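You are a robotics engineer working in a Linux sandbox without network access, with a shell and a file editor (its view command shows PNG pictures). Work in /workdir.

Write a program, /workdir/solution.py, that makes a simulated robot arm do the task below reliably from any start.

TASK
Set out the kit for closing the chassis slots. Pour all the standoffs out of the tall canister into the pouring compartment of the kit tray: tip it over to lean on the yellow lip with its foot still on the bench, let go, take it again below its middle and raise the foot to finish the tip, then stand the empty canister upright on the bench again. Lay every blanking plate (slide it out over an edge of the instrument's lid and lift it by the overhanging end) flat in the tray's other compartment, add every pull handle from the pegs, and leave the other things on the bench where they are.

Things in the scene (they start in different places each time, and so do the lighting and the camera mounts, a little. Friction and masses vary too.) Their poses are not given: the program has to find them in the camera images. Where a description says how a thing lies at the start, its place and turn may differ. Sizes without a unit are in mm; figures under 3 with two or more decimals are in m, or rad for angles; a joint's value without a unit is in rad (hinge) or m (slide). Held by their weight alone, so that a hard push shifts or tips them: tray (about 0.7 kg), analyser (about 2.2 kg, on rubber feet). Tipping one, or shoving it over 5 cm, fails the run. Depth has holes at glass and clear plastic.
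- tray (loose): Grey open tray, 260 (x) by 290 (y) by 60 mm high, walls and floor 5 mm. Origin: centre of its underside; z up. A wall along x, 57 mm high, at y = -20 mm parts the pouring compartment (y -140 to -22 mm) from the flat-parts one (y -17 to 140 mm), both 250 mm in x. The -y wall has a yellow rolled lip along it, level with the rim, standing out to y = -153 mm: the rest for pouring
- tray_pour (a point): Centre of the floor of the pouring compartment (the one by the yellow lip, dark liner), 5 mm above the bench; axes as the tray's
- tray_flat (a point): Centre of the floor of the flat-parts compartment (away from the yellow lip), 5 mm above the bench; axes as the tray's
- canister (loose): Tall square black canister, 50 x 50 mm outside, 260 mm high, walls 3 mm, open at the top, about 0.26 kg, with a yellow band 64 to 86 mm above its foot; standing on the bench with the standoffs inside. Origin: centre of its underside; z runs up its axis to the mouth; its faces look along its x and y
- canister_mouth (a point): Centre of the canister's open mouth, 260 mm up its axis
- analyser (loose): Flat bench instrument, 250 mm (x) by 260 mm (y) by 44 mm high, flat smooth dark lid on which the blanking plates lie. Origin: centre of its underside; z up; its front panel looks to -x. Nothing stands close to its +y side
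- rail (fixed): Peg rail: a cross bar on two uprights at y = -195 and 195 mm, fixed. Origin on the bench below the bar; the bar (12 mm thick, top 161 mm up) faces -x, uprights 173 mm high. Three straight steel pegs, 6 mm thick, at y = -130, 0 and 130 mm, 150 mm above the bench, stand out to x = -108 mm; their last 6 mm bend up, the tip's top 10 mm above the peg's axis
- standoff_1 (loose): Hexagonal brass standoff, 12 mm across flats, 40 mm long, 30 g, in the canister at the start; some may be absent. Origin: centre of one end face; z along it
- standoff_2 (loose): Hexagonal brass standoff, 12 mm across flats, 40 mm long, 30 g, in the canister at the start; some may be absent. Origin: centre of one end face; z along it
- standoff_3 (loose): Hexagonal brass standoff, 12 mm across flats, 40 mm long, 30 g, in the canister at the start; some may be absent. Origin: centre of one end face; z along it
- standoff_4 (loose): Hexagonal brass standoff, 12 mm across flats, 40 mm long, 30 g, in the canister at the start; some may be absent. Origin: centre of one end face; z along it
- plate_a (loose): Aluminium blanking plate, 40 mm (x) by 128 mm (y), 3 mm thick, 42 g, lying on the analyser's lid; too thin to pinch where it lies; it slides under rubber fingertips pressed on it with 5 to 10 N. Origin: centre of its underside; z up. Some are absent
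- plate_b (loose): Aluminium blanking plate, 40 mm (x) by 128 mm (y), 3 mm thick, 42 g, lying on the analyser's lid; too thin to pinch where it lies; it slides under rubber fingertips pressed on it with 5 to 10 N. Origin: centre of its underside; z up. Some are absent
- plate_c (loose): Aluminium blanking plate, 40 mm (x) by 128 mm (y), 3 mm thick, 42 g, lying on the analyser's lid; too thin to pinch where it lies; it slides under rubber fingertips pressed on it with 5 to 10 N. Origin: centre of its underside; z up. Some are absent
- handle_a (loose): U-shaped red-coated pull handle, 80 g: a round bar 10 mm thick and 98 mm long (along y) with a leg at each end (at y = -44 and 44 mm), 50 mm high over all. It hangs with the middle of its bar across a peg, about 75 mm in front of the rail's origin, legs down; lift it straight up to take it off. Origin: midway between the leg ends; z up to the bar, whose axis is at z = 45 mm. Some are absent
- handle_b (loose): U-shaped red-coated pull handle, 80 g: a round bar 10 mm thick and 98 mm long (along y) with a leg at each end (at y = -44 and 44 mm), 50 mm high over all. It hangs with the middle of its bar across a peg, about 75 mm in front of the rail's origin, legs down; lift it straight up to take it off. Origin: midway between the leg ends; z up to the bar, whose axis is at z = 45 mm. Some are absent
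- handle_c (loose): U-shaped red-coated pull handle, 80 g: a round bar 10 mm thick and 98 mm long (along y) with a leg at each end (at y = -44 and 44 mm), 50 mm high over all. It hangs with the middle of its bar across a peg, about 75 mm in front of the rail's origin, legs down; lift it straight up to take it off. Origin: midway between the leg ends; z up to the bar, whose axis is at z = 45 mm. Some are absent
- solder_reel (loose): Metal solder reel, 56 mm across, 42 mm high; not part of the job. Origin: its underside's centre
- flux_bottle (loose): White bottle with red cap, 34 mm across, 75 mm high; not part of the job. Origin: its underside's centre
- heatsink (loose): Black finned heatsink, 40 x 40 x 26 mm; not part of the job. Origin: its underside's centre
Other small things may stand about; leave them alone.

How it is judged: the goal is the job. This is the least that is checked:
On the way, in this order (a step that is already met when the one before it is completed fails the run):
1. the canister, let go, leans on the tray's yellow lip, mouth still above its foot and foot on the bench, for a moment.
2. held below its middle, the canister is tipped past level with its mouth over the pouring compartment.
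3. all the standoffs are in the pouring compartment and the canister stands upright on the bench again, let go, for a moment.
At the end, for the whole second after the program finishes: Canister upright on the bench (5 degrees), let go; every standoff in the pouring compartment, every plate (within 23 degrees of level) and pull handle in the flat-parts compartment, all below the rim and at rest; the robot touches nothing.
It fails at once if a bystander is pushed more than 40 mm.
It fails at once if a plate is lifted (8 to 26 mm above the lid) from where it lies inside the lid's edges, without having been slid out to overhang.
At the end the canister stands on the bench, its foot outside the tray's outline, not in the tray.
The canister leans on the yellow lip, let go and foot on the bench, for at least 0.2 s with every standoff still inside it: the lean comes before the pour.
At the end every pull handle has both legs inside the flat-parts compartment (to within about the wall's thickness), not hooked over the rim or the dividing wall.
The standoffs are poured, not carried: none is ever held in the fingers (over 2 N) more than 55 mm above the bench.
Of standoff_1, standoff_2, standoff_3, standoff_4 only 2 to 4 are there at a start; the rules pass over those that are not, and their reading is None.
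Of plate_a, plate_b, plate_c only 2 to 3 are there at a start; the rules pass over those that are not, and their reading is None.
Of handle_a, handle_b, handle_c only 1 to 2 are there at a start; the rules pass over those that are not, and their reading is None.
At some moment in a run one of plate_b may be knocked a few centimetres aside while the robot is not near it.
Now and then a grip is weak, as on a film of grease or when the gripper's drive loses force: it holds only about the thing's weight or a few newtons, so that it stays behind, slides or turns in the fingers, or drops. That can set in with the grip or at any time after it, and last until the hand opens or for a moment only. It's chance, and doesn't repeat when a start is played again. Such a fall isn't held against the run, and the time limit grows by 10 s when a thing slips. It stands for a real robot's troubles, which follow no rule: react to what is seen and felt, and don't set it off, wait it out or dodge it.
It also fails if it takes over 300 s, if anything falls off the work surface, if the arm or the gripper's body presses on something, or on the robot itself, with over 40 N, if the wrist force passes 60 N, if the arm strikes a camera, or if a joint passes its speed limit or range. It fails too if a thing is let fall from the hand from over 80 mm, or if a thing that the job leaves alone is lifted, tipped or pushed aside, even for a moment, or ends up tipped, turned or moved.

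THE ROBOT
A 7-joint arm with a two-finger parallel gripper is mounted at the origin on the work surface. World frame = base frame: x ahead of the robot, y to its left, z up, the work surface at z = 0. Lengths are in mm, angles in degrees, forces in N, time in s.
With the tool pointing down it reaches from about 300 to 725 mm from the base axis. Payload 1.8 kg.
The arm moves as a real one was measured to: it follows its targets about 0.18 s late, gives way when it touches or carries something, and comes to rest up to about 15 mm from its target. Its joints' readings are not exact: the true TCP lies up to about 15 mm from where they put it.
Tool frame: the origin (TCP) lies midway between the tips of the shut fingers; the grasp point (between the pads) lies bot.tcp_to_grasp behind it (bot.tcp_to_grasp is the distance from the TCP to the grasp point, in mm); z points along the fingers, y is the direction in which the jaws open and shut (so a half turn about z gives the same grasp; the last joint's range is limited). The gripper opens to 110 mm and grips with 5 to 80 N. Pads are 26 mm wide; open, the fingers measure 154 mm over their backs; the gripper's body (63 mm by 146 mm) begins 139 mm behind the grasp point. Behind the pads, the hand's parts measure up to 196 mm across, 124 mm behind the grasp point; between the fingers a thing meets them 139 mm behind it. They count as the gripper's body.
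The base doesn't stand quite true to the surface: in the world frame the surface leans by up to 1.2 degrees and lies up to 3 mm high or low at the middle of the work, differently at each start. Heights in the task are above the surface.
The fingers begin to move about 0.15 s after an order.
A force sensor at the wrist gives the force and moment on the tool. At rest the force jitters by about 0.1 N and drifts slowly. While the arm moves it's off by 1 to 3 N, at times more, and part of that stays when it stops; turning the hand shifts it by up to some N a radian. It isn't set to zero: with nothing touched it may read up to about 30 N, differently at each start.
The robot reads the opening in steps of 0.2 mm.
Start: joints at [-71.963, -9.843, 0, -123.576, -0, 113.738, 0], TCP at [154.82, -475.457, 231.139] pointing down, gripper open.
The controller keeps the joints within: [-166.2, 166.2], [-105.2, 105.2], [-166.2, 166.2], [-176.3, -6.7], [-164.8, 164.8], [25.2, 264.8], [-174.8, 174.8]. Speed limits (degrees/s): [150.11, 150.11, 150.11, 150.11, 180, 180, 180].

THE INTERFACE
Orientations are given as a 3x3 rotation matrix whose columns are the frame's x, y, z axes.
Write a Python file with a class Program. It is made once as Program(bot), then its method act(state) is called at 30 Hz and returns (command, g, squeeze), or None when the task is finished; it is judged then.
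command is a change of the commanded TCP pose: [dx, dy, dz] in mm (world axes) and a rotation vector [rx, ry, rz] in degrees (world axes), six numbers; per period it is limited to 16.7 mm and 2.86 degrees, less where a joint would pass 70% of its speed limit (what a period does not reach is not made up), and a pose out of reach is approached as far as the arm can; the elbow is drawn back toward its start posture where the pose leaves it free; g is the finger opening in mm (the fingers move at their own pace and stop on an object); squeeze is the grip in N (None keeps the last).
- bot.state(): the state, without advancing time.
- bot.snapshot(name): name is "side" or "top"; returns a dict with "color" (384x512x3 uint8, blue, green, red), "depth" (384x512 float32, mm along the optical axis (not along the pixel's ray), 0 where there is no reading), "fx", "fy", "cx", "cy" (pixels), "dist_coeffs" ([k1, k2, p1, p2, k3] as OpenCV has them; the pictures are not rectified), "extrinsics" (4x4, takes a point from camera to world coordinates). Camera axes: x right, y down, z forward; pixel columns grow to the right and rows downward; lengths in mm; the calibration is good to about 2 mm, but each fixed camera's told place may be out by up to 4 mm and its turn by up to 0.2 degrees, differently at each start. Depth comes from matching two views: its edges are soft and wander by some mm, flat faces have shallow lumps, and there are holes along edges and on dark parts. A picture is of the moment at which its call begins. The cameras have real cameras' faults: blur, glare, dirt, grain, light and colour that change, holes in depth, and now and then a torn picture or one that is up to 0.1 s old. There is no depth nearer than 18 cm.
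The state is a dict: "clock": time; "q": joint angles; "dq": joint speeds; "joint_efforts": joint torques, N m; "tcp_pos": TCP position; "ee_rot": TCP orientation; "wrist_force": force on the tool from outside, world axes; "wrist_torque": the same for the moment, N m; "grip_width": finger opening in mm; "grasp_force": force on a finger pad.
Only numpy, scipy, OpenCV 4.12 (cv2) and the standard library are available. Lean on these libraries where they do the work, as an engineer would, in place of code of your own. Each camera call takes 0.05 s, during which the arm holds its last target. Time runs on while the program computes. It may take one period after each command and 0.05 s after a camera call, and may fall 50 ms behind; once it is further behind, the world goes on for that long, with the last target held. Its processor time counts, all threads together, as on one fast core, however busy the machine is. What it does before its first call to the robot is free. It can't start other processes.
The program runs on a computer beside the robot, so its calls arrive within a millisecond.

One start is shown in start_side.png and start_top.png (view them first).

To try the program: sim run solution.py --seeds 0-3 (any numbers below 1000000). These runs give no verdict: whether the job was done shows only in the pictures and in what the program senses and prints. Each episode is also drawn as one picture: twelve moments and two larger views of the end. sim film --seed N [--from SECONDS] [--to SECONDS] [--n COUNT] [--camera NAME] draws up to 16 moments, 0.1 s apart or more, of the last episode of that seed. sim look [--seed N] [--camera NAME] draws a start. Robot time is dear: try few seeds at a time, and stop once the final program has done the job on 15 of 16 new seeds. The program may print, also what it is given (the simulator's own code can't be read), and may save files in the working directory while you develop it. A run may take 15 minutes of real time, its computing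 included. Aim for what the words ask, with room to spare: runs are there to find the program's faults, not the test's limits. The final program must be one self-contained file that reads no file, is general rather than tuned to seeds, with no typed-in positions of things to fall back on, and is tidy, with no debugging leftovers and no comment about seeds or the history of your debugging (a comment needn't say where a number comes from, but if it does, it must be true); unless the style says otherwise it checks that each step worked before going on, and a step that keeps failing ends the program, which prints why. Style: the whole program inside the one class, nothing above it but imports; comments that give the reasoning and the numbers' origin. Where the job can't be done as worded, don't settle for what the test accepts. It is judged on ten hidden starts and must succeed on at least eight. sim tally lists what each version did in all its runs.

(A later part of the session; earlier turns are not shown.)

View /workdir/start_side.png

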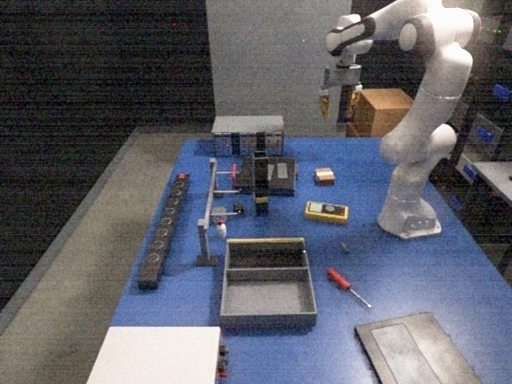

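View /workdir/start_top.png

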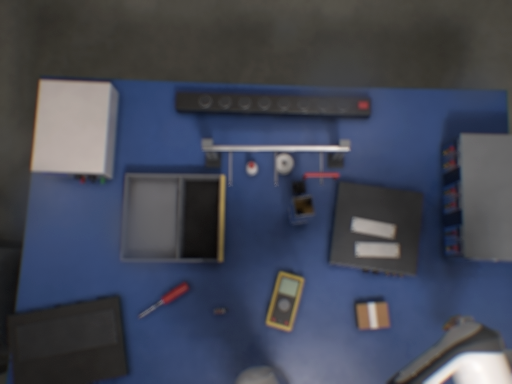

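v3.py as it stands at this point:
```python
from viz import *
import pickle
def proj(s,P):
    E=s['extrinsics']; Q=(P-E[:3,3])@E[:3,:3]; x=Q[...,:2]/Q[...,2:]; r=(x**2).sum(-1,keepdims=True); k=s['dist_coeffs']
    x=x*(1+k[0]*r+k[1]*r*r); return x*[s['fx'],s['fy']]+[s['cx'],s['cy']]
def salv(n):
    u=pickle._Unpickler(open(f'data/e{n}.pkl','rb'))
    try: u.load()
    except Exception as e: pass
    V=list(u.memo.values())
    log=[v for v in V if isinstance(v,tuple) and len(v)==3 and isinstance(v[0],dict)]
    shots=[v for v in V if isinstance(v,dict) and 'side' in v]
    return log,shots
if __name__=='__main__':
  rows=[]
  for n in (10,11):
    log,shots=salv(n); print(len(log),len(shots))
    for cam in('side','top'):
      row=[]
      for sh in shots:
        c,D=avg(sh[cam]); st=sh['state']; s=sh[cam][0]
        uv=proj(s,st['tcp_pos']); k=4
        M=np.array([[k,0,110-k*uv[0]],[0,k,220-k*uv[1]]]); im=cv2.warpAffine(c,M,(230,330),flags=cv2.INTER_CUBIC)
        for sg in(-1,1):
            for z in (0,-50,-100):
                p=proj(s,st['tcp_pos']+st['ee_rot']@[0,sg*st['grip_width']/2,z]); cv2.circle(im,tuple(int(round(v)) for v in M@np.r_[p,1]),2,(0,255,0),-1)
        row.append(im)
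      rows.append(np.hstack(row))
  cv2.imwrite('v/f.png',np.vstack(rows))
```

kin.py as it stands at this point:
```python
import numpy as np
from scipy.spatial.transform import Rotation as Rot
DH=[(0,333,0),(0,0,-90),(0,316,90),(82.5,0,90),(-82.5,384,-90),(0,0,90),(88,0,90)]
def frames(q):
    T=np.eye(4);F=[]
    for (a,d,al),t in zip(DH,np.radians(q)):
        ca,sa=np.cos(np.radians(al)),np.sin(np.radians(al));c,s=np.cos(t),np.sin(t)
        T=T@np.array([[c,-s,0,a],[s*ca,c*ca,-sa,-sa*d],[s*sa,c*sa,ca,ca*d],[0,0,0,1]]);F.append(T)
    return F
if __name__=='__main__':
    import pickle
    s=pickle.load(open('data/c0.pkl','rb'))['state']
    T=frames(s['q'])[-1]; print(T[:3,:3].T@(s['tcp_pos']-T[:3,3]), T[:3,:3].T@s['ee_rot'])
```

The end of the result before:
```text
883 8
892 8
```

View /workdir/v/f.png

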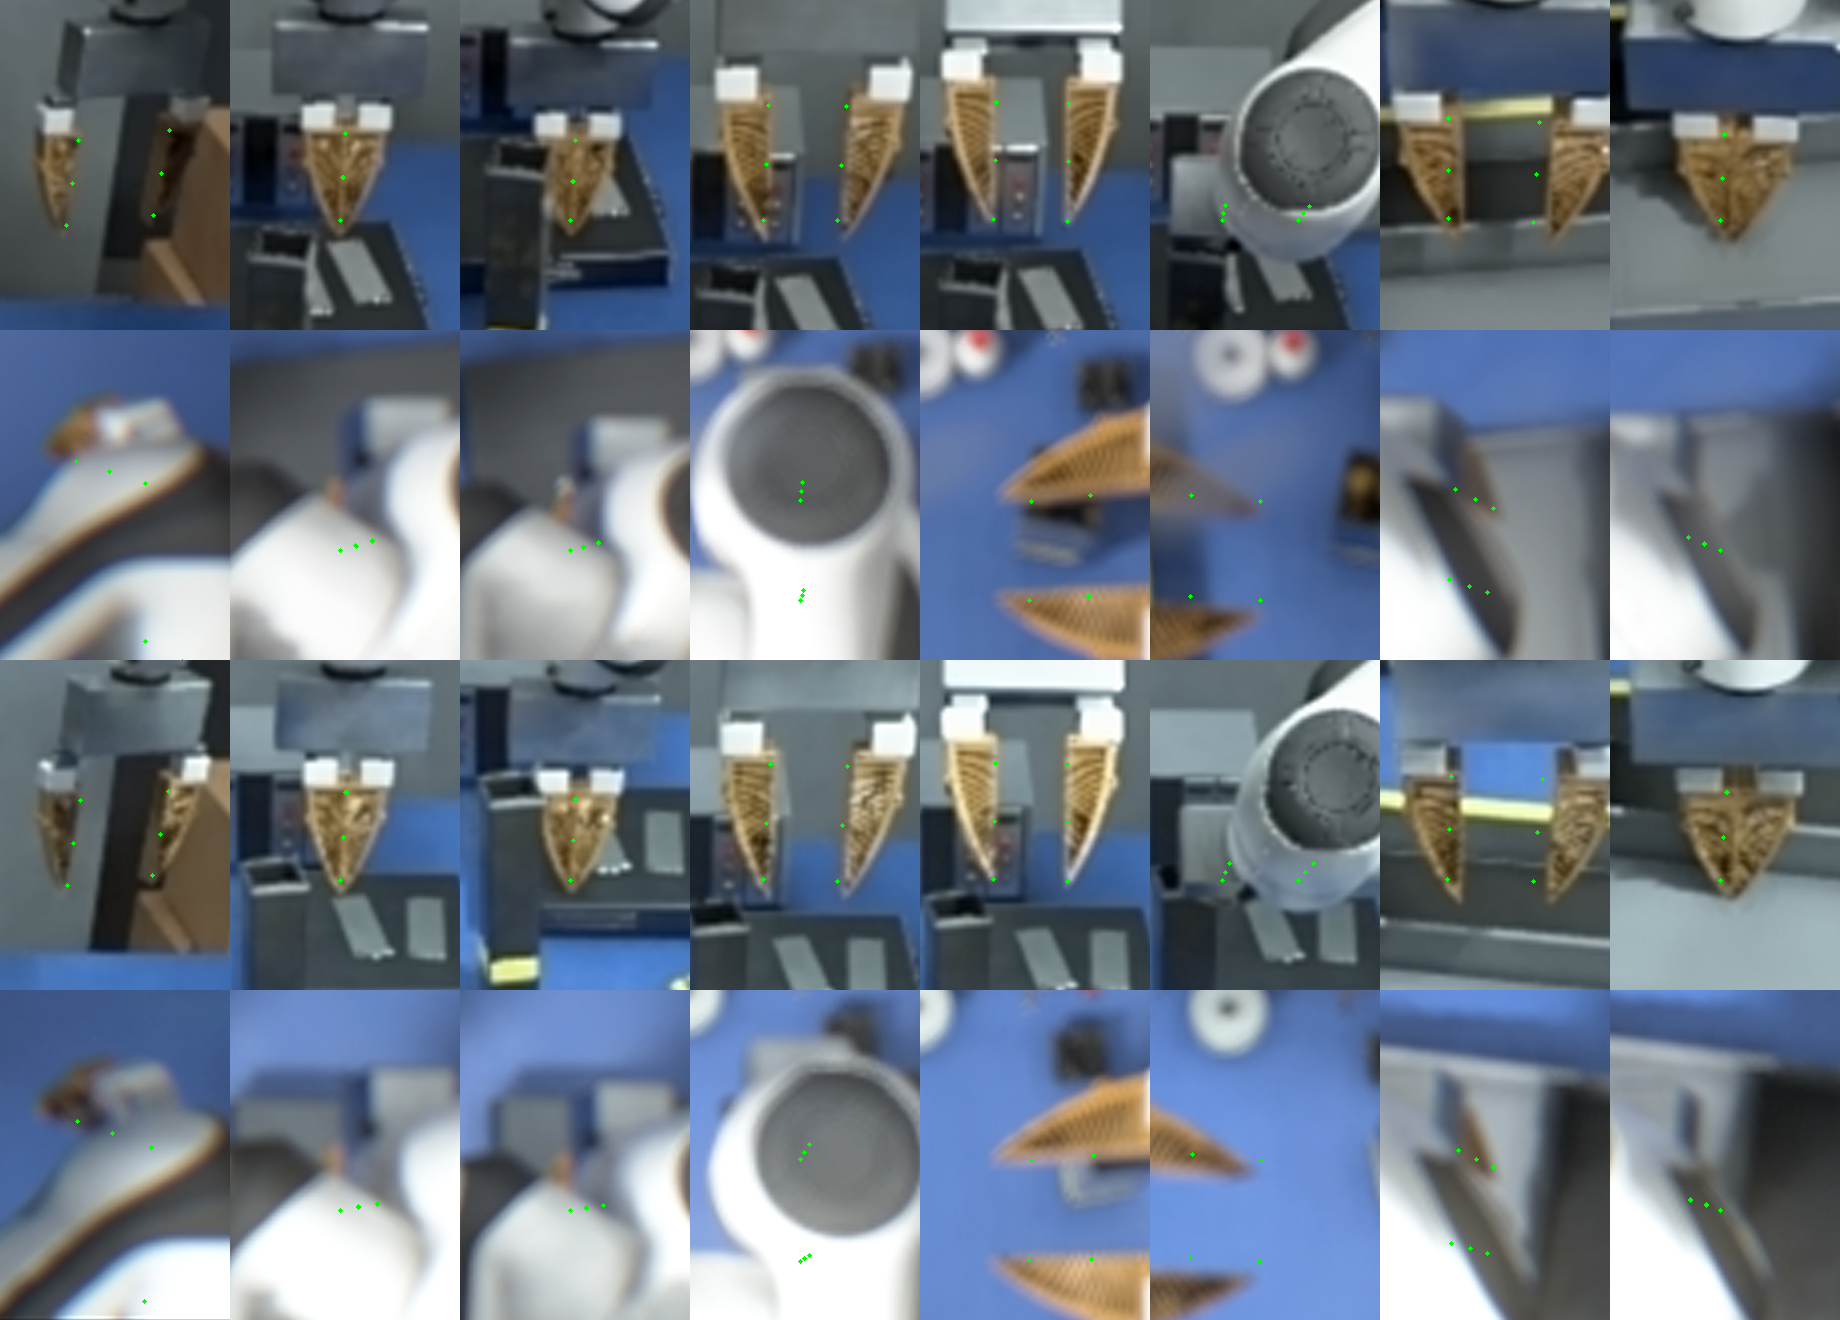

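```bash
cd /workdir; cat > plot.py <<'E'
import numpy as np,cv2
def plot(t,panels,path,W=1500,H=200):
    out=[]
    for name,Y in panels:
        Y=np.array(Y,float).reshape(len(t),-1); im=np.full((H,W,3),255,np.uint8); lo,hi=Y.min(),Y.max()+1e-6
        X=(40+(t-t[0])/(t[-1]-t[0])*(W-50))
        st=max(1,int((t[-1]-t[0])/25))
        for s in range(int(t[0])+1,int(t[-1])+1,st):
            x=int(40+(s-t[0])/(t[-1]-t[0])*(W-50)); cv2.line(im,(x,0),(x,H),(225,225,225)); cv2.putText(im,str(s),(x,H-2),0,.35,(0,0,0))
        for v in np.linspace(lo,hi,5).tolist()+[0]:
            y=int(H-10-(v-lo)/(hi-lo)*(H-20)); cv2.line(im,(40,y),(W,y),(225,225,225) if v else (120,120,120)); cv2.putText(im,f'{v:.1f}',(0,y+4),0,.35,(0,0,0))
        for k in range(Y.shape[1]):
            cv2.polylines(im,[np.c_[X,H-10-(Y[:,k]-lo)/(hi-lo)*(H-20)].astype(np.int32)],False,[(0,0,255),(0,160,0),(255,0,0),(0,0,0),(200,0,200),(0,200,200),(200,200,0)][k])
        cv2.putText(im,name,(50,14),0,.5,(0,0,0)); out.append(im)
    cv2.imwrite(path,np.vstack(out))
E
cat > v4.py <<'E'
from v3 import *; from plot import plot
from scipy.spatial.transform import Rotation as Rot
log,sh=salv(10)
t=np.array([l[0]['clock'] for l in log]); P=np.array([l[0]['tcp_pos'] for l in log]); C=np.array([l[1] for l in log])
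Cd=np.array([np.interp(t-.15,t,C[:,k]) for k in range(3)]).T
g=lambda k:np.array([l[0][k] for l in log])
plot(t,[('cmd',C),('err vs delayed',P-Cd),('rot',[Rot.from_matrix(l[0]['ee_rot']@log[max(i-5,0)][2].T).as_rotvec(degrees=True) for i,l in enumerate(log)]),('F',g('wrist_force')-g('wrist_force')[0]),('T',g('wrist_torque')-g('wrist_torque')[0]),('g',np.c_[g('grip_width'),g('grasp_force')])],'v/p.png')
E
python3 v4.py
```

View /workdir/v/p.png

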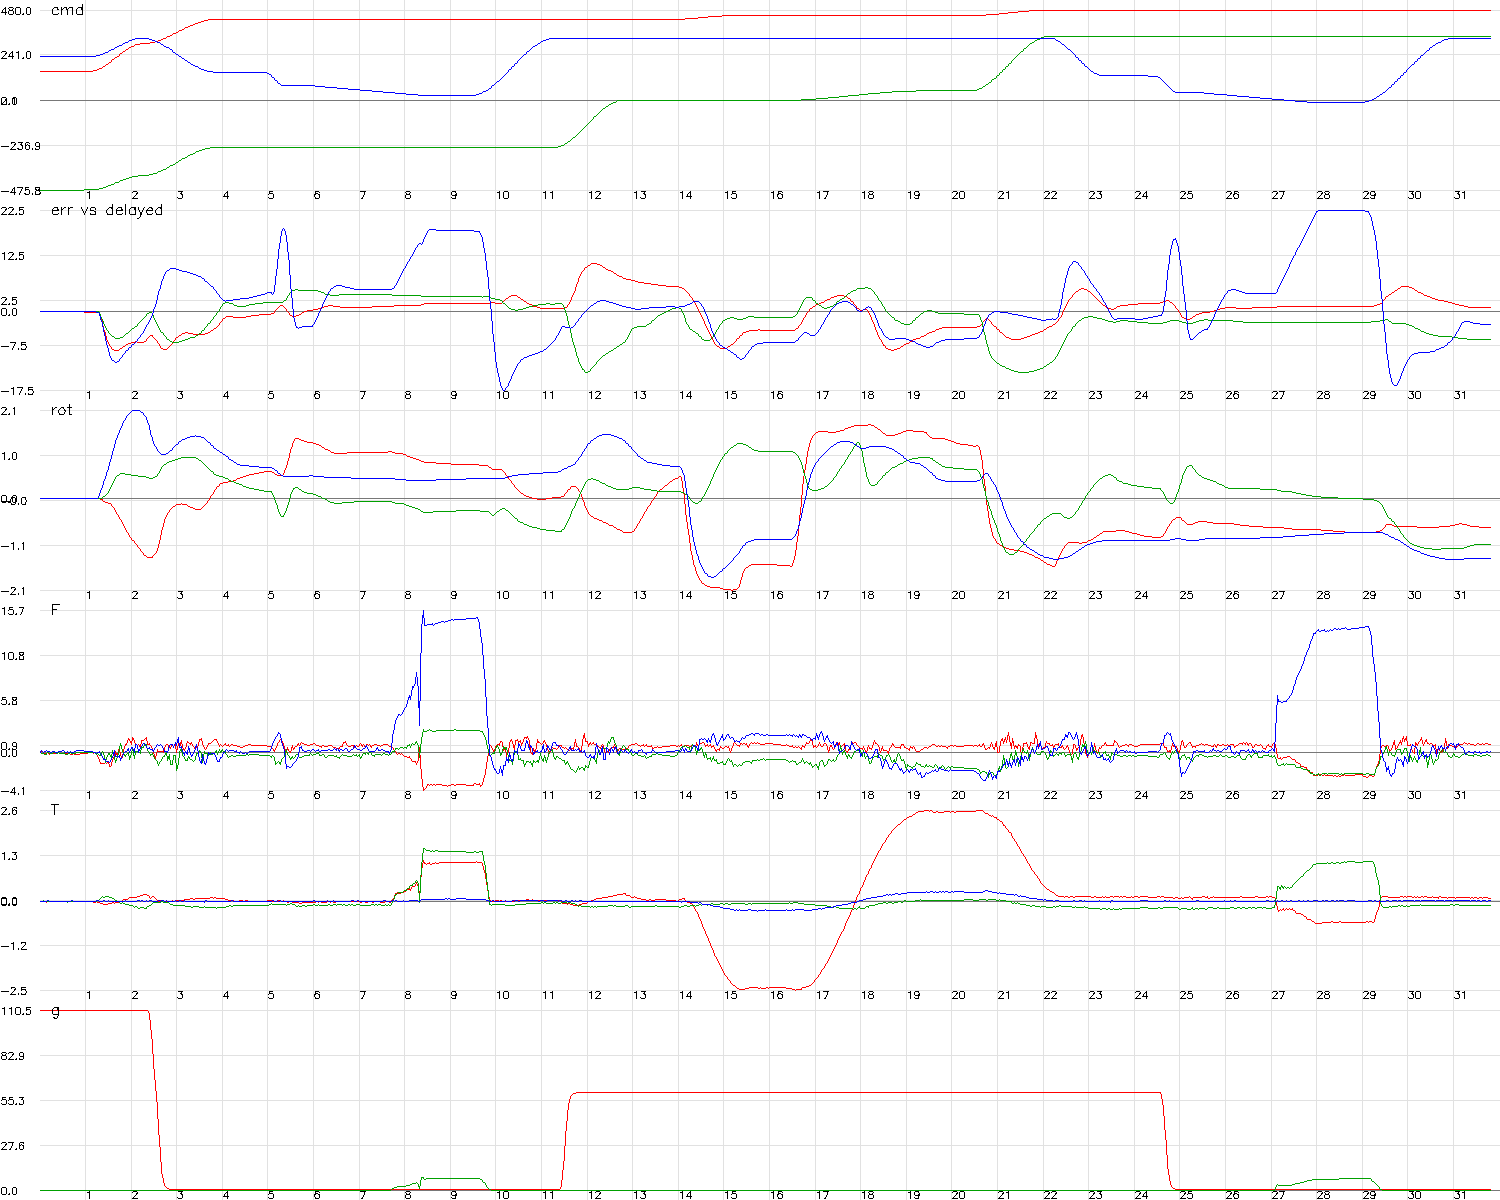

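```bash
cd /workdir; cat > exp2.py <<'E'
import numpy as np, pickle, os, time
from scipy.spatial.transform import Rotation as Rot
def tool(yaw,tilt=0):
    R=np.array([[0,-1,0],[-1,0,0],[0,0,-1.]])
    return Rot.from_euler('z',yaw,degrees=True).as_matrix()@Rot.from_euler('x',tilt,degrees=True).as_matrix()@R
class Program:
    def __init__(s, bot):
        s.bot=bot; s.st=bot.state(); s.p=s.st['tcp_pos'].copy(); s.R=s.st['ee_rot'].copy(); s.g=110; s.log=[]; s.shots=[]; s.gen=s.run()
        s.cp=s.p.copy(); s.cR=s.R.copy(); s.b=np.zeros(6); s.h=[(s.p,s.R)]*6; s.mask=np.ones(6)
    def act(s,st):
        s.st=st; s.log.append((st,s.p.copy(),s.R.copy(),s.b.copy()))
        return next(s.gen,None)
    def to(s,p,R):
        s.p=np.array(p,float); s.R=R; s.h=s.h[1:]+[(s.p,R)]
        e=np.r_[s.h[0][0]-s.st['tcp_pos'],Rot.from_matrix(s.h[0][1]@s.st['ee_rot'].T).as_rotvec(degrees=True)]
        s.b+=s.mask*np.clip(e,-6,6)*2.2/30
        P=s.p+s.b[:3]; RR=Rot.from_rotvec(s.b[3:],degrees=True).as_matrix()@R
        c=np.r_[P-s.cp,Rot.from_matrix(RR@s.cR.T).as_rotvec(degrees=True)]; s.cp=P; s.cR=RR
        return c,s.g,20
    def move(s,p,R,v=300,w=55):
        p=np.array(p,float);p0,R0=s.p.copy(),s.R.copy(); rv=Rot.from_matrix(R@R0.T).as_rotvec()
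        d=np.linalg.norm(p-p0)
        n=int(30*max(1.5*d/v,1.5*np.degrees(np.linalg.norm(rv))/w,np.sqrt(6*d/900),.2))
        for i in range(1,n+1):
            u=i/n;u=u*u*(3-2*u); yield s.to(p0+u*(p-p0),Rot.from_rotvec(u*rv).as_matrix()@R0)
    def wait(s,t):
        for i in range(int(t*30)): yield s.to(s.p,s.R)
    def shot(s):
        yield from s.wait(.8)
        s.shots.append(dict(state=s.bot.state(),top=[s.bot.snapshot('top')],side=[s.bot.snapshot('side')]))
        st=s.st; print(round(st['clock'],1),s.p,(st['tcp_pos']-s.p).round(1),Rot.from_matrix(st['ee_rot']@s.R.T).as_rotvec(degrees=True).round(2),st['q'].round(),st['wrist_force'].round(1))
    def touch(s):
        f0=s.st['wrist_force'].copy()
        for i in range(300):
            yield s.to(s.p-[0,0,.7],s.R)
            if s.st['wrist_force'][2]-f0[2]>3: break
        s.mask[:3]=0
        yield from s.shot()
        s.mask[:]=1
    def run(s):
        yield from s.shot()
        s.g=50
        for p,t in [((350,-330,330),0),((450,-260,180),0),((450,-280,180),35),((450,-280,330),20),((450,-100,330),-35),((470,0,330),-60),((470,0,330),0),((470,0,330),35),((470,0,330),60),((610,0,330),35),((610,0,330),-35),((500,200,330),-20),((480,320,150),-35),((480,340,130),0),((480,340,330),35)]:
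            yield from s.move(p,tool(0,t)); yield from s.shot()
        yield from s.move((480,340,330),tool(0))
        s.g=0
        yield from s.move([480,340,30],tool(0)); yield from s.wait(.5); yield from s.touch()
        n=len(os.listdir('data'))
        pickle.dump((s.log,s.shots),open(f'data/e{n}.pkl','wb')); print(n)
E
time sim run exp2.py --seeds 3-5
```

```text
seed 3: ran (37.03 s)
  peaks (forces smoothed over 0.04 s; joint_speed as a share of its limit): {'wrist_N': 31.03, 'joint_speed': 0.4}
  printed:
    0.8 [ 154.96879051 -475.83427815  232.10867242] [-0. -0. -0.] [-0.  0. -0.] [ -72.  -10.    0. -124.   -0.  114.    0.] [ 8.7 -0.3  0.5]
    3.0 [ 350. -330.  330.] [ 3.5  2.8 -0.9] [ 0.83 -0.28 -1.53] [ -57.  -14.   12. -113.    4.   99.   46.] [ 8.6 -0.5  0.3]
    5.0 [ 450. -260.  180.] [ 2.9 -1.7 -3.4] [-0.11 -0.1  -0.61] [ -42.   -4.   12. -125.    1.  121.   60.] [ 8.9 -0.4  0. ]
    6.9 [ 450. -280.  180.] [ 7.9 -4.6  3. ] [ 1.39 -1.01  1.57] [-51.  25.   5. -89.  22.  86.  38.] [ 8.9 -0.7  0.4]
    8.8 [ 450. -280.  330.] [-2.   0.  -2.3] [-0.34  0.53 -0.5 ] [-47.   8.   6. -89.  14.  83.  50.] [ 8.6 -0.3  0.4]
    11.1 [ 450. -100.  330.] [-5.  -2.9 -1. ] [-0.96 -1.29 -1.14] [ -25.  -23.   31. -127.  -25.  103.  102.] [ 8.8 -0.4  0. ]
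    12.8 [470.   0. 330.] [10.1  1.6  1.2] [-1.3  -1.   -1.03] [   4.    8.   32. -108.  -51.   73.  133.] [ 8.6 -0.8 -0.1]
    15.4 [470.   0. 330.] [-0.1  5.4  0. ] [ 1.24 -0.05  1.29] [   4.  -17.   -3. -116.    0.   99.   89.] [ 8.9 -0.4  0.6]
    17.2 [470.   0. 330.] [3.4 3.3 1.4] [ 1.1  -0.91  0.9 ] [  -5.   -9.  -17. -114.   31.   91.   63.] [ 8.9 -0.2  0.7]
    18.8 [470.   0. 330.] [6.1 0.7 3.9] [ 1.41 -1.07  0.88] [ -20.    6.  -15. -110.   49.   75.   48.] [ 8.6 -0.4  0.7]
    20.6 [610.   0. 330.] [ 5.8 -5.9 -3.4] [-1.16  0.18 -0.39] [-18.  16.  -0. -83.  32.  88.  70.] [ 8.8 -0.5  0.6]
    23.4 [610.   0. 330.] [ 2.1 -5.8  4.3] [-1.63 -1.27 -0.93] [ 16.  15.   3. -84. -35.  87. 113.] [ 9.  -0.7  0.2]
    25.5 [500. 200. 330.] [-1.  -0.7 -1.3] [ 0.1  -0.02 -0.56] [ 29.   6.   4. -91. -17.  86. 124.] [ 8.9 -0.5  0.2]
    27.6 [480. 320. 150.] [10.   2.1 -2.3] [-0.99 -1.8  -0.86] [ 48.  36.  -1. -77. -24.  86. 143.] [ 9.  -0.6 -0.2]
    29.5 [480. 340. 130.] [-9.1 -2.2 -3.3] [1.59 0.44 0.96] [  36.    9.   -1. -117.    2.  127.  123.] [ 8.8 -0.4  0.3]
    31.5 [480. 340. 330.] [-5.3  1.6  2.8] [0.94 0.17 0.92] [  29.  -11.  -10. -120.   36.  116.   94.] [ 8.8 -0.2  0.8]
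    35.6 [480.  340.   23.7] [ 0.4 -3.2 28.8] [ 0.25 -0.37  0.01] [  34.   16.    1. -119.   -0.  136.  125.] [ 4.2 -6.  27.8]
    12
seed 4: ran (37.93 s)
  peaks (forces smoothed over 0.04 s; joint_speed as a share of its limit): {'wrist_N': 7.95, 'joint_speed': 0.4}
  printed:
    0.8 [ 154.94741216 -475.84123162  232.11033621] [-0. -0. -0.] [ 0.  0. -0.] [ -72.  -10.    0. -124.   -0.  114.   -0.] [-21.3  -1.7  -6.4]
    3.0 [ 350. -330.  330.] [ 3.5  2.8 -0.9] [ 0.83 -0.29 -1.53] [ -57.  -14.   12. -113.    4.   99.   46.] [-21.5  -1.1  -6.6]
    5.0 [ 450. -260.  180.] [ 2.9 -1.7 -3.4] [-0.11 -0.1  -0.61] [ -42.   -4.   12. -125.    1.  121.   60.] [-21.6  -1.   -6.7]
    6.9 [ 450. -280.  180.] [ 7.9 -4.6  3. ] [ 1.39 -1.01  1.57] [-51.  25.   5. -89.  22.  86.  38.] [-21.3  -1.9  -7. ]
    8.8 [ 450. -280.  330.] [-2.   0.  -2.3] [-0.34  0.53 -0.5 ] [-47.   8.   6. -89.  14.  83.  50.] [-21.4  -1.4  -6.8]
    11.1 [ 450. -100.  330.] [-5.  -2.9 -1. ] [-0.96 -1.29 -1.14] [ -25.  -23.   31. -127.  -25.  103.  102.] [-21.6  -0.4  -6.1]
    12.8 [470.   0. 330.] [10.1  1.6  1.2] [-1.3  -1.   -1.03] [   4.    8.   32. -108.  -51.   73.  133.] [-21.1  -0.2  -6.8]
    15.4 [470.   0. 330.] [-0.1  5.4  0. ] [ 1.24 -0.05  1.29] [   4.  -17.   -3. -116.    0.   99.   89.] [-21.3  -1.4  -6.4]
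    17.2 [470.   0. 330.] [3.4 3.3 1.4] [ 1.1  -0.91  0.9 ] [  -5.   -9.  -17. -114.   31.   91.   63.] [-21.5  -1.6  -6.7]
    18.8 [470.   0. 330.] [6.1 0.7 3.9] [ 1.41 -1.07  0.88] [ -20.    6.  -15. -110.   49.   75.   48.] [-21.4  -1.6  -7.2]
    20.6 [610.   0. 330.] [ 5.8 -5.9 -3.4] [-1.16  0.18 -0.39] [-18.  16.  -0. -83.  32.  88.  70.] [-21.4  -1.7  -6.7]
    23.4 [610.   0. 330.] [ 2.1 -5.8  4.3] [-1.63 -1.27 -0.93] [ 16.  15.   3. -84. -35.  87. 113.] [-21.5  -0.7  -6.6]
    25.5 [500. 200. 330.] [-0.9 -0.8 -1.3] [ 0.1  -0.02 -0.56] [ 29.   6.   4. -91. -17.  86. 124.] [-21.5  -1.1  -6.5]
    27.6 [480. 320. 150.] [10.   2.1 -2.3] [-0.99 -1.8  -0.86] [ 48.  36.  -1. -77. -24.  86. 143.] [-21.8  -0.8  -6.5]
    29.5 [480. 340. 130.] [-9.1 -2.2 -3.3] [1.59 0.44 0.96] [  36.    9.   -1. -117.    2.  127.  123.] [-21.3  -1.4  -6.5]
    31.5 [480. 340. 330.] [-5.3  1.6  2.8] [0.94 0.17 0.92] [  29.  -11.  -10. -120.   36.  116.   94.] [-21.5  -1.7  -6.7]
    36.5 [480.  340.    4.8] [-2.4 -2.   4.7] [-0.11  0.25 -0.01] [  34.   21.    1. -119.   -1.  140.  126.] [-23.4  -2.5  -2.4]
    14
seed 5: ran (37.9 s)
  peaks (forces smoothed over 0.04 s; joint_speed as a share of its limit): {'wrist_N': 8.36, 'joint_speed': 0.4}
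  printed:
    0.8 [ 154.94760589 -475.83622751  232.10060586] [-0. -0.  0.] [-0.  0. -0.] [ -72.  -10.    0. -124.   -0.  114.   -0.] [  4.4 -21.9  -4.1]
    3.0 [ 350. -330.  330.] [ 3.5  2.8 -0.9] [ 0.83 -0.29 -1.53] [ -57.  -14.   12. -113.    4.   99.   46.] [  5.1 -22.4  -4.2]
    5.0 [ 450. -260.  180.] [ 2.9 -1.7 -3.4] [-0.11 -0.1  -0.61] [ -42.   -4.   12. -125.    1.  121.   60.] [  4.9 -21.6  -4.2]
    6.9 [ 450. -280.  180.] [ 7.9 -4.6  3. ] [ 1.39 -1.01  1.57] [-51.  25.   5. -89.  22.  86.  38.] [  4.9 -23.4  -4.3]
    8.8 [ 450. -280.  330.] [-2.   0.  -2.3] [-0.34  0.53 -0.5 ] [-47.   8.   6. -89.  14.  83.  50.] [  5.2 -22.7  -4. ]
    11.1 [ 450. -100.  330.] [-5.  -2.9 -1. ] [-0.96 -1.29 -1.14] [ -25.  -23.   31. -127.  -25.  103.  102.] [  4.8 -20.6  -5.2]
    12.8 [470.   0. 330.] [10.1  1.6  1.2] [-1.3  -1.   -1.03] [   4.    8.   32. -108.  -51.   73.  133.] [  5.2 -20.4  -6.7]
    15.4 [470.   0. 330.] [-0.1  5.4  0. ] [ 1.25 -0.05  1.29] [   4.  -17.   -3. -116.    0.   99.   89.] [  5.  -22.   -4.2]
    17.2 [470.   0. 330.] [3.4 3.3 1.4] [ 1.1  -0.91  0.9 ] [  -5.   -9.  -17. -114.   31.   91.   63.] [  4.9 -23.6  -4. ]
    18.8 [470.   0. 330.] [6.1 0.7 3.9] [ 1.41 -1.07  0.88] [ -20.    6.  -15. -110.   49.   75.   48.] [  5.2 -24.7  -4.2]
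    20.6 [610.   0. 330.] [ 5.8 -5.9 -3.4] [-1.16  0.18 -0.39] [-18.  16.  -0. -83.  32.  88.  70.] [  5.  -23.4  -3.8]
    23.4 [610.   0. 330.] [ 2.1 -5.8  4.3] [-1.63 -1.27 -0.93] [ 16.  15.   3. -84. -35.  87. 113.] [  4.9 -20.9  -5.1]
    25.5 [500. 200. 330.] [-1.  -0.8 -1.3] [ 0.1  -0.02 -0.56] [ 29.   6.   4. -91. -17.  86. 124.] [  4.8 -21.2  -4.7]
    27.6 [480. 320. 150.] [10.   2.1 -2.3] [-0.99 -1.8  -0.86] [ 48.  36.  -1. -77. -24.  86. 143.] [  4.6 -20.7  -5.3]
    29.5 [480. 340. 130.] [-9.1 -2.2 -3.3] [1.59 0.44 0.96] [  36.    9.   -1. -117.    2.  127.  123.] [  4.9 -22.1  -4.4]
    31.5 [480. 340. 330.] [-5.3  1.6  2.8] [0.94 0.17 0.92] [  29.  -11.  -10. -120.   36.  116.   94.] [  5.  -23.7  -4. ]
    36.5 [480.  340.    5.5] [-2.8 -2.3  5.5] [-0.13  0.26 -0.  ] [  34.   20.    1. -119.   -1.  140.  126.] [  2.7 -23.7   0.7]
    13
seed 3 drawn, picture: /workdir/pics/film_15_3.png
seed 4 drawn, picture: /workdir/pics/film_15_4.png
seed 5 drawn, picture: /workdir/pics/film_15_5.png
3 run

real	1m39.577s
user	0m0.060s
sys	0m0.017s
```

```bash
cd /workdir; cat >> kin.py <<'E'
def fk(q):
    F=frames(q);T=F[-1];p=T[:3,3]+348.3*T[:3,2]
    J=np.array([np.r_[np.cross(f[:3,2],p-f[:3,3])*np.pi/180,f[:3,2]] for f in F]).T
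    return p,T[:3,:3],J
Q0=np.array([-71.963,-9.843,0,-123.576,0,113.738,0])
def ik(q,p,R,k=0.02,it=3):
    q=q.copy()
    for i in range(it):
        P,RR,J=fk(q); e=np.r_[p-P,Rot.from_matrix(R@RR.T).as_rotvec(degrees=True)]
        Ji=np.linalg.pinv(J); q+=Ji@e
        if i==0: q+=k*(np.eye(7)-Ji@J)@(Q0-q)
    return q
E
cat > id.py <<'E'
from v3 import *; from plot import plot; from kin import *
log,sh=pickle.load(open('data/e14.pkl','rb'))
t=np.array([l[0]['clock'] for l in log]); Q=np.array([l[0]['q'] for l in log])
C=[(l[1]+l[3][:3],Rot.from_rotvec(l[3][3:],degrees=True).as_matrix()@l[2]) for l in log]
best=None
for k in (0.01,.02,.03,.05,.07,.1,.15):
    q=Q[0];QC=[]
    for p,R in C: q=ik(q,p,R,k); QC.append(q)
    QC=np.array(QC); QD=np.array([np.interp(t-.15,t,QC[:,j]) for j in range(7)]).T
    e=np.abs(QD-Q).mean(0); print(k,e.round(2))
    if best is None or e[2]<best[0]: best=(e[2],QC)
QC=best[1]; dq=np.array([l[0]['dq'] for l in log])
np.savez('data/id.npz',t=t,Q=Q,QC=QC,dq=dq)
n=slice(0,600)
plot(t[n],[(f'j{j+1}',np.c_[QC[n,j]-Q[n,j],dq[n,j]*.15]) for j in range(7)],'v/p.png',H=170)
E
python3 id.py
```

View /workdir/v/p.png

```text
0.01 [29.45  6.37 28.32  2.23  9.48  3.55  7.26]
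0.02 [29.25  7.16 27.51  2.19  9.91  3.58  7.71]
0.03 [29.14  7.6  27.07  2.18 10.17  3.55  7.98]
0.05 [29.04  7.98 26.67  2.17 10.4   3.48  8.21]
0.07 [29.01  8.13 26.51  2.16 10.5   3.43  8.31]
0.1 [28.98  8.22 26.4   2.16 10.56  3.39  8.38]
0.15 [28.96  8.27 26.33  2.16 10.61  3.36  8.42]
```

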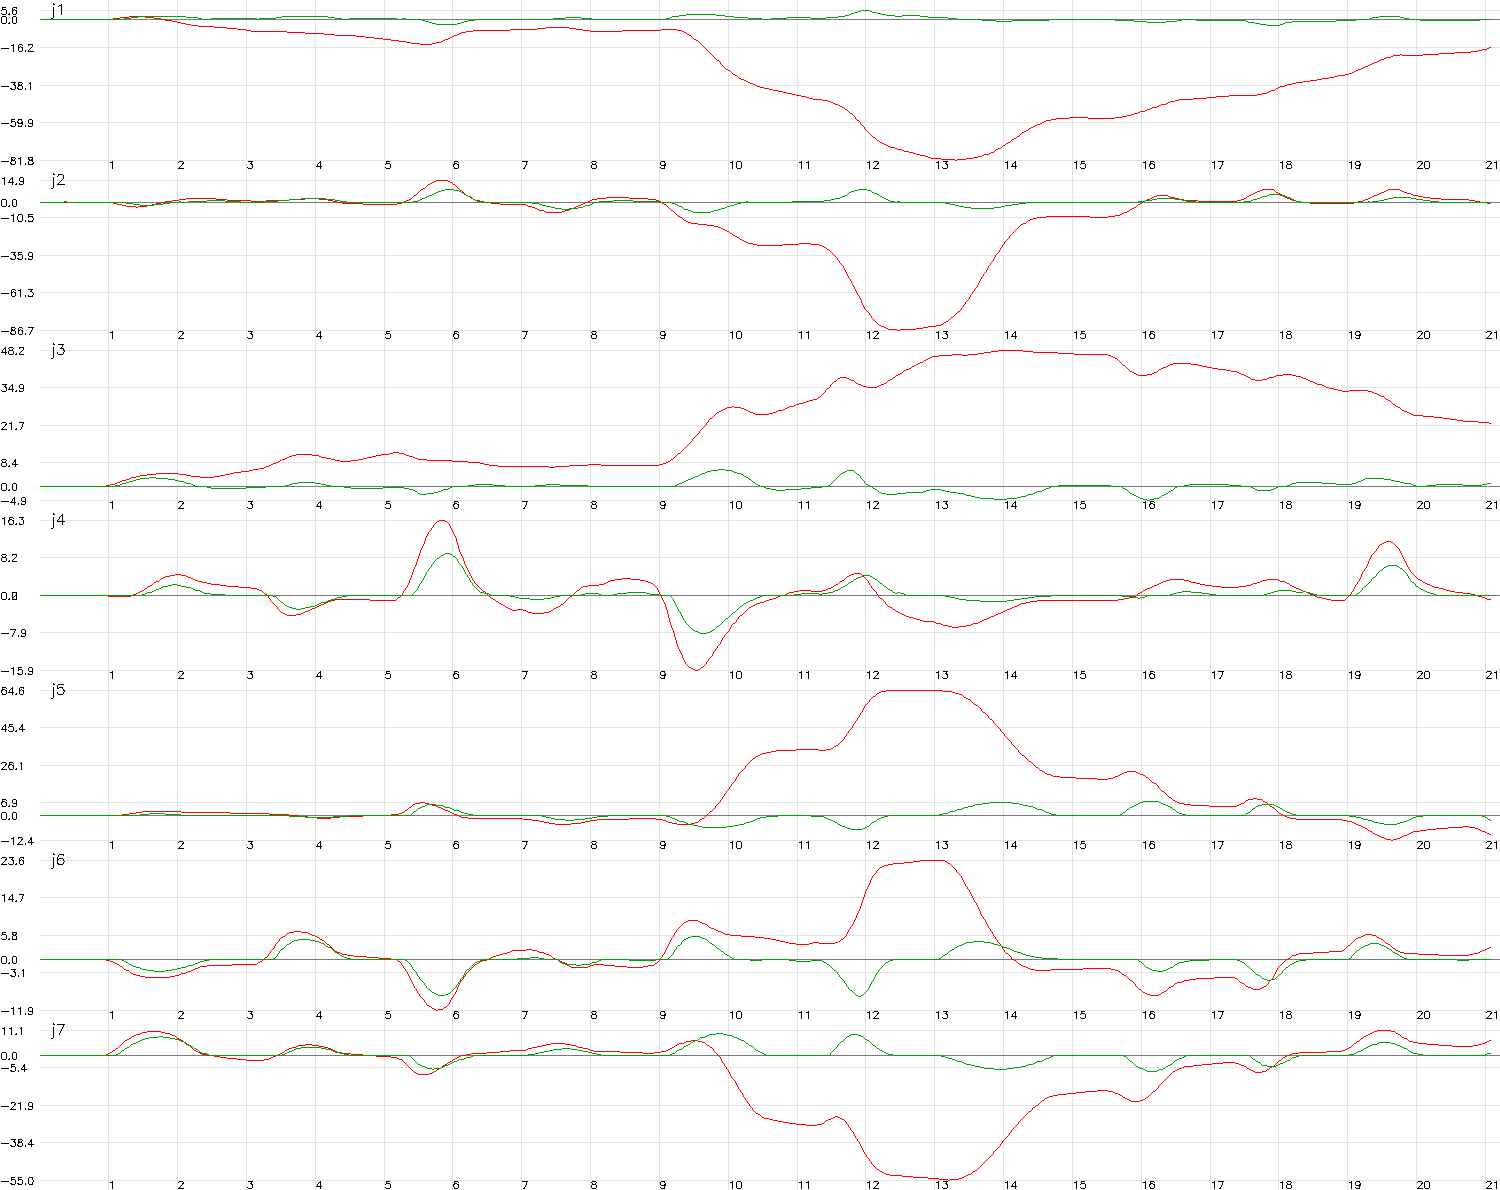

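```bash
cd /workdir; sed -i 's/@(Q0-q)$/@((Q0-q)*W)/; s/^Q0=/W=np.array([0,0,1.,0,0,0,0])\nQ0=/' kin.py; python3 id.py; sed -i 's/^W=.*/W=np.array([0,1,1.,1,1,1,0])/' kin.py; python3 id.py;  sed -i 's/^W=.*/W=np.array([0,0,1.,0,0,0,0])/' kin.py; python3 id.py >/dev/null
```

View /workdir/v/p.png

```text
0.01 [7.25 1.8  7.25 2.17 1.87 1.55 1.83]
0.02 [2.88 1.68 2.78 2.16 1.29 1.46 1.54]
0.03 [3.23 1.71 3.23 2.16 1.33 1.45 1.58]
0.05 [4.98 1.76 4.82 2.15 1.56 1.46 1.74]
0.07 [6.08 1.79 5.86 2.16 1.7  1.49 1.85]
0.1 [7.02 1.81 6.74 2.16 1.81 1.53 1.95]
0.15 [7.85 1.82 7.51 2.16 1.93 1.57 2.07]
0.01 [5.91 1.86 5.8  2.17 1.7  1.56 1.92]
0.02 [1.17 1.68 1.03 2.16 1.27 1.41 1.64]
0.03 [1.81 1.68 1.87 2.15 1.38 1.38 1.66]
0.05 [4.33 1.72 4.44 2.14 1.67 1.36 1.81]
0.07 [5.71 1.75 5.8  2.14 1.85 1.36 1.93]
0.1 [6.84 1.78 6.91 2.13 2.01 1.38 2.06]
0.15 [7.76 1.8  7.83 2.13 2.15 1.4  2.17]
```

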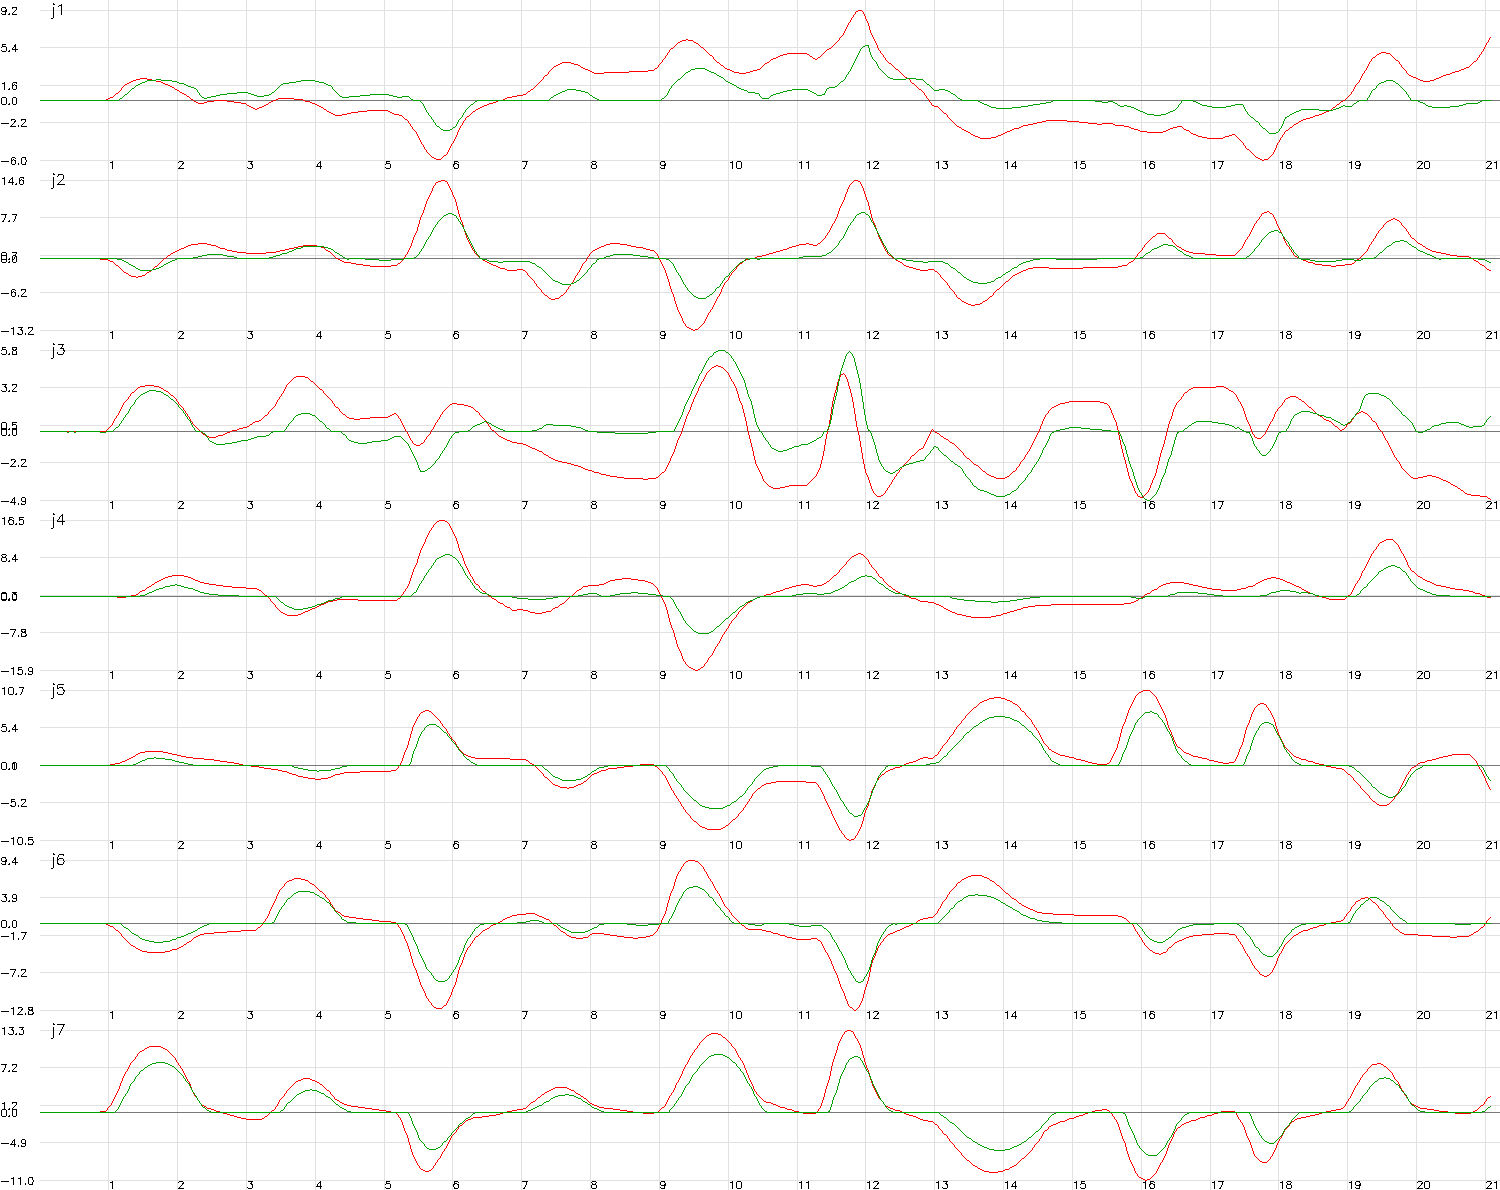

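```bash
cd /workdir; cat > v4.py <<'E'
from v3 import *; from plot import plot
from scipy.spatial.transform import Rotation as Rot
log,sh=pickle.load(open('data/e14.pkl','rb')); log=log[:600]
t=np.array([l[0]['clock'] for l in log]); P=np.array([l[0]['tcp_pos'] for l in log]); C=np.array([l[1] for l in log]); B=np.array([l[3] for l in log])
Cd=np.array([np.interp(t-.15,t,C[:,k]) for k in range(3)]).T
g=lambda k:np.array([l[0][k] for l in log])
plot(t,[('cmd',C),('err vs delayed',P-Cd),('b',B[:,:3]),('rot',[Rot.from_matrix(l[0]['ee_rot']@log[max(i-5,0)][2].T).as_rotvec(degrees=True) for i,l in enumerate(log)]),('br',B[:,3:])],'v/p.png')
E
python3 v4.py
```

View /workdir/v/p.png

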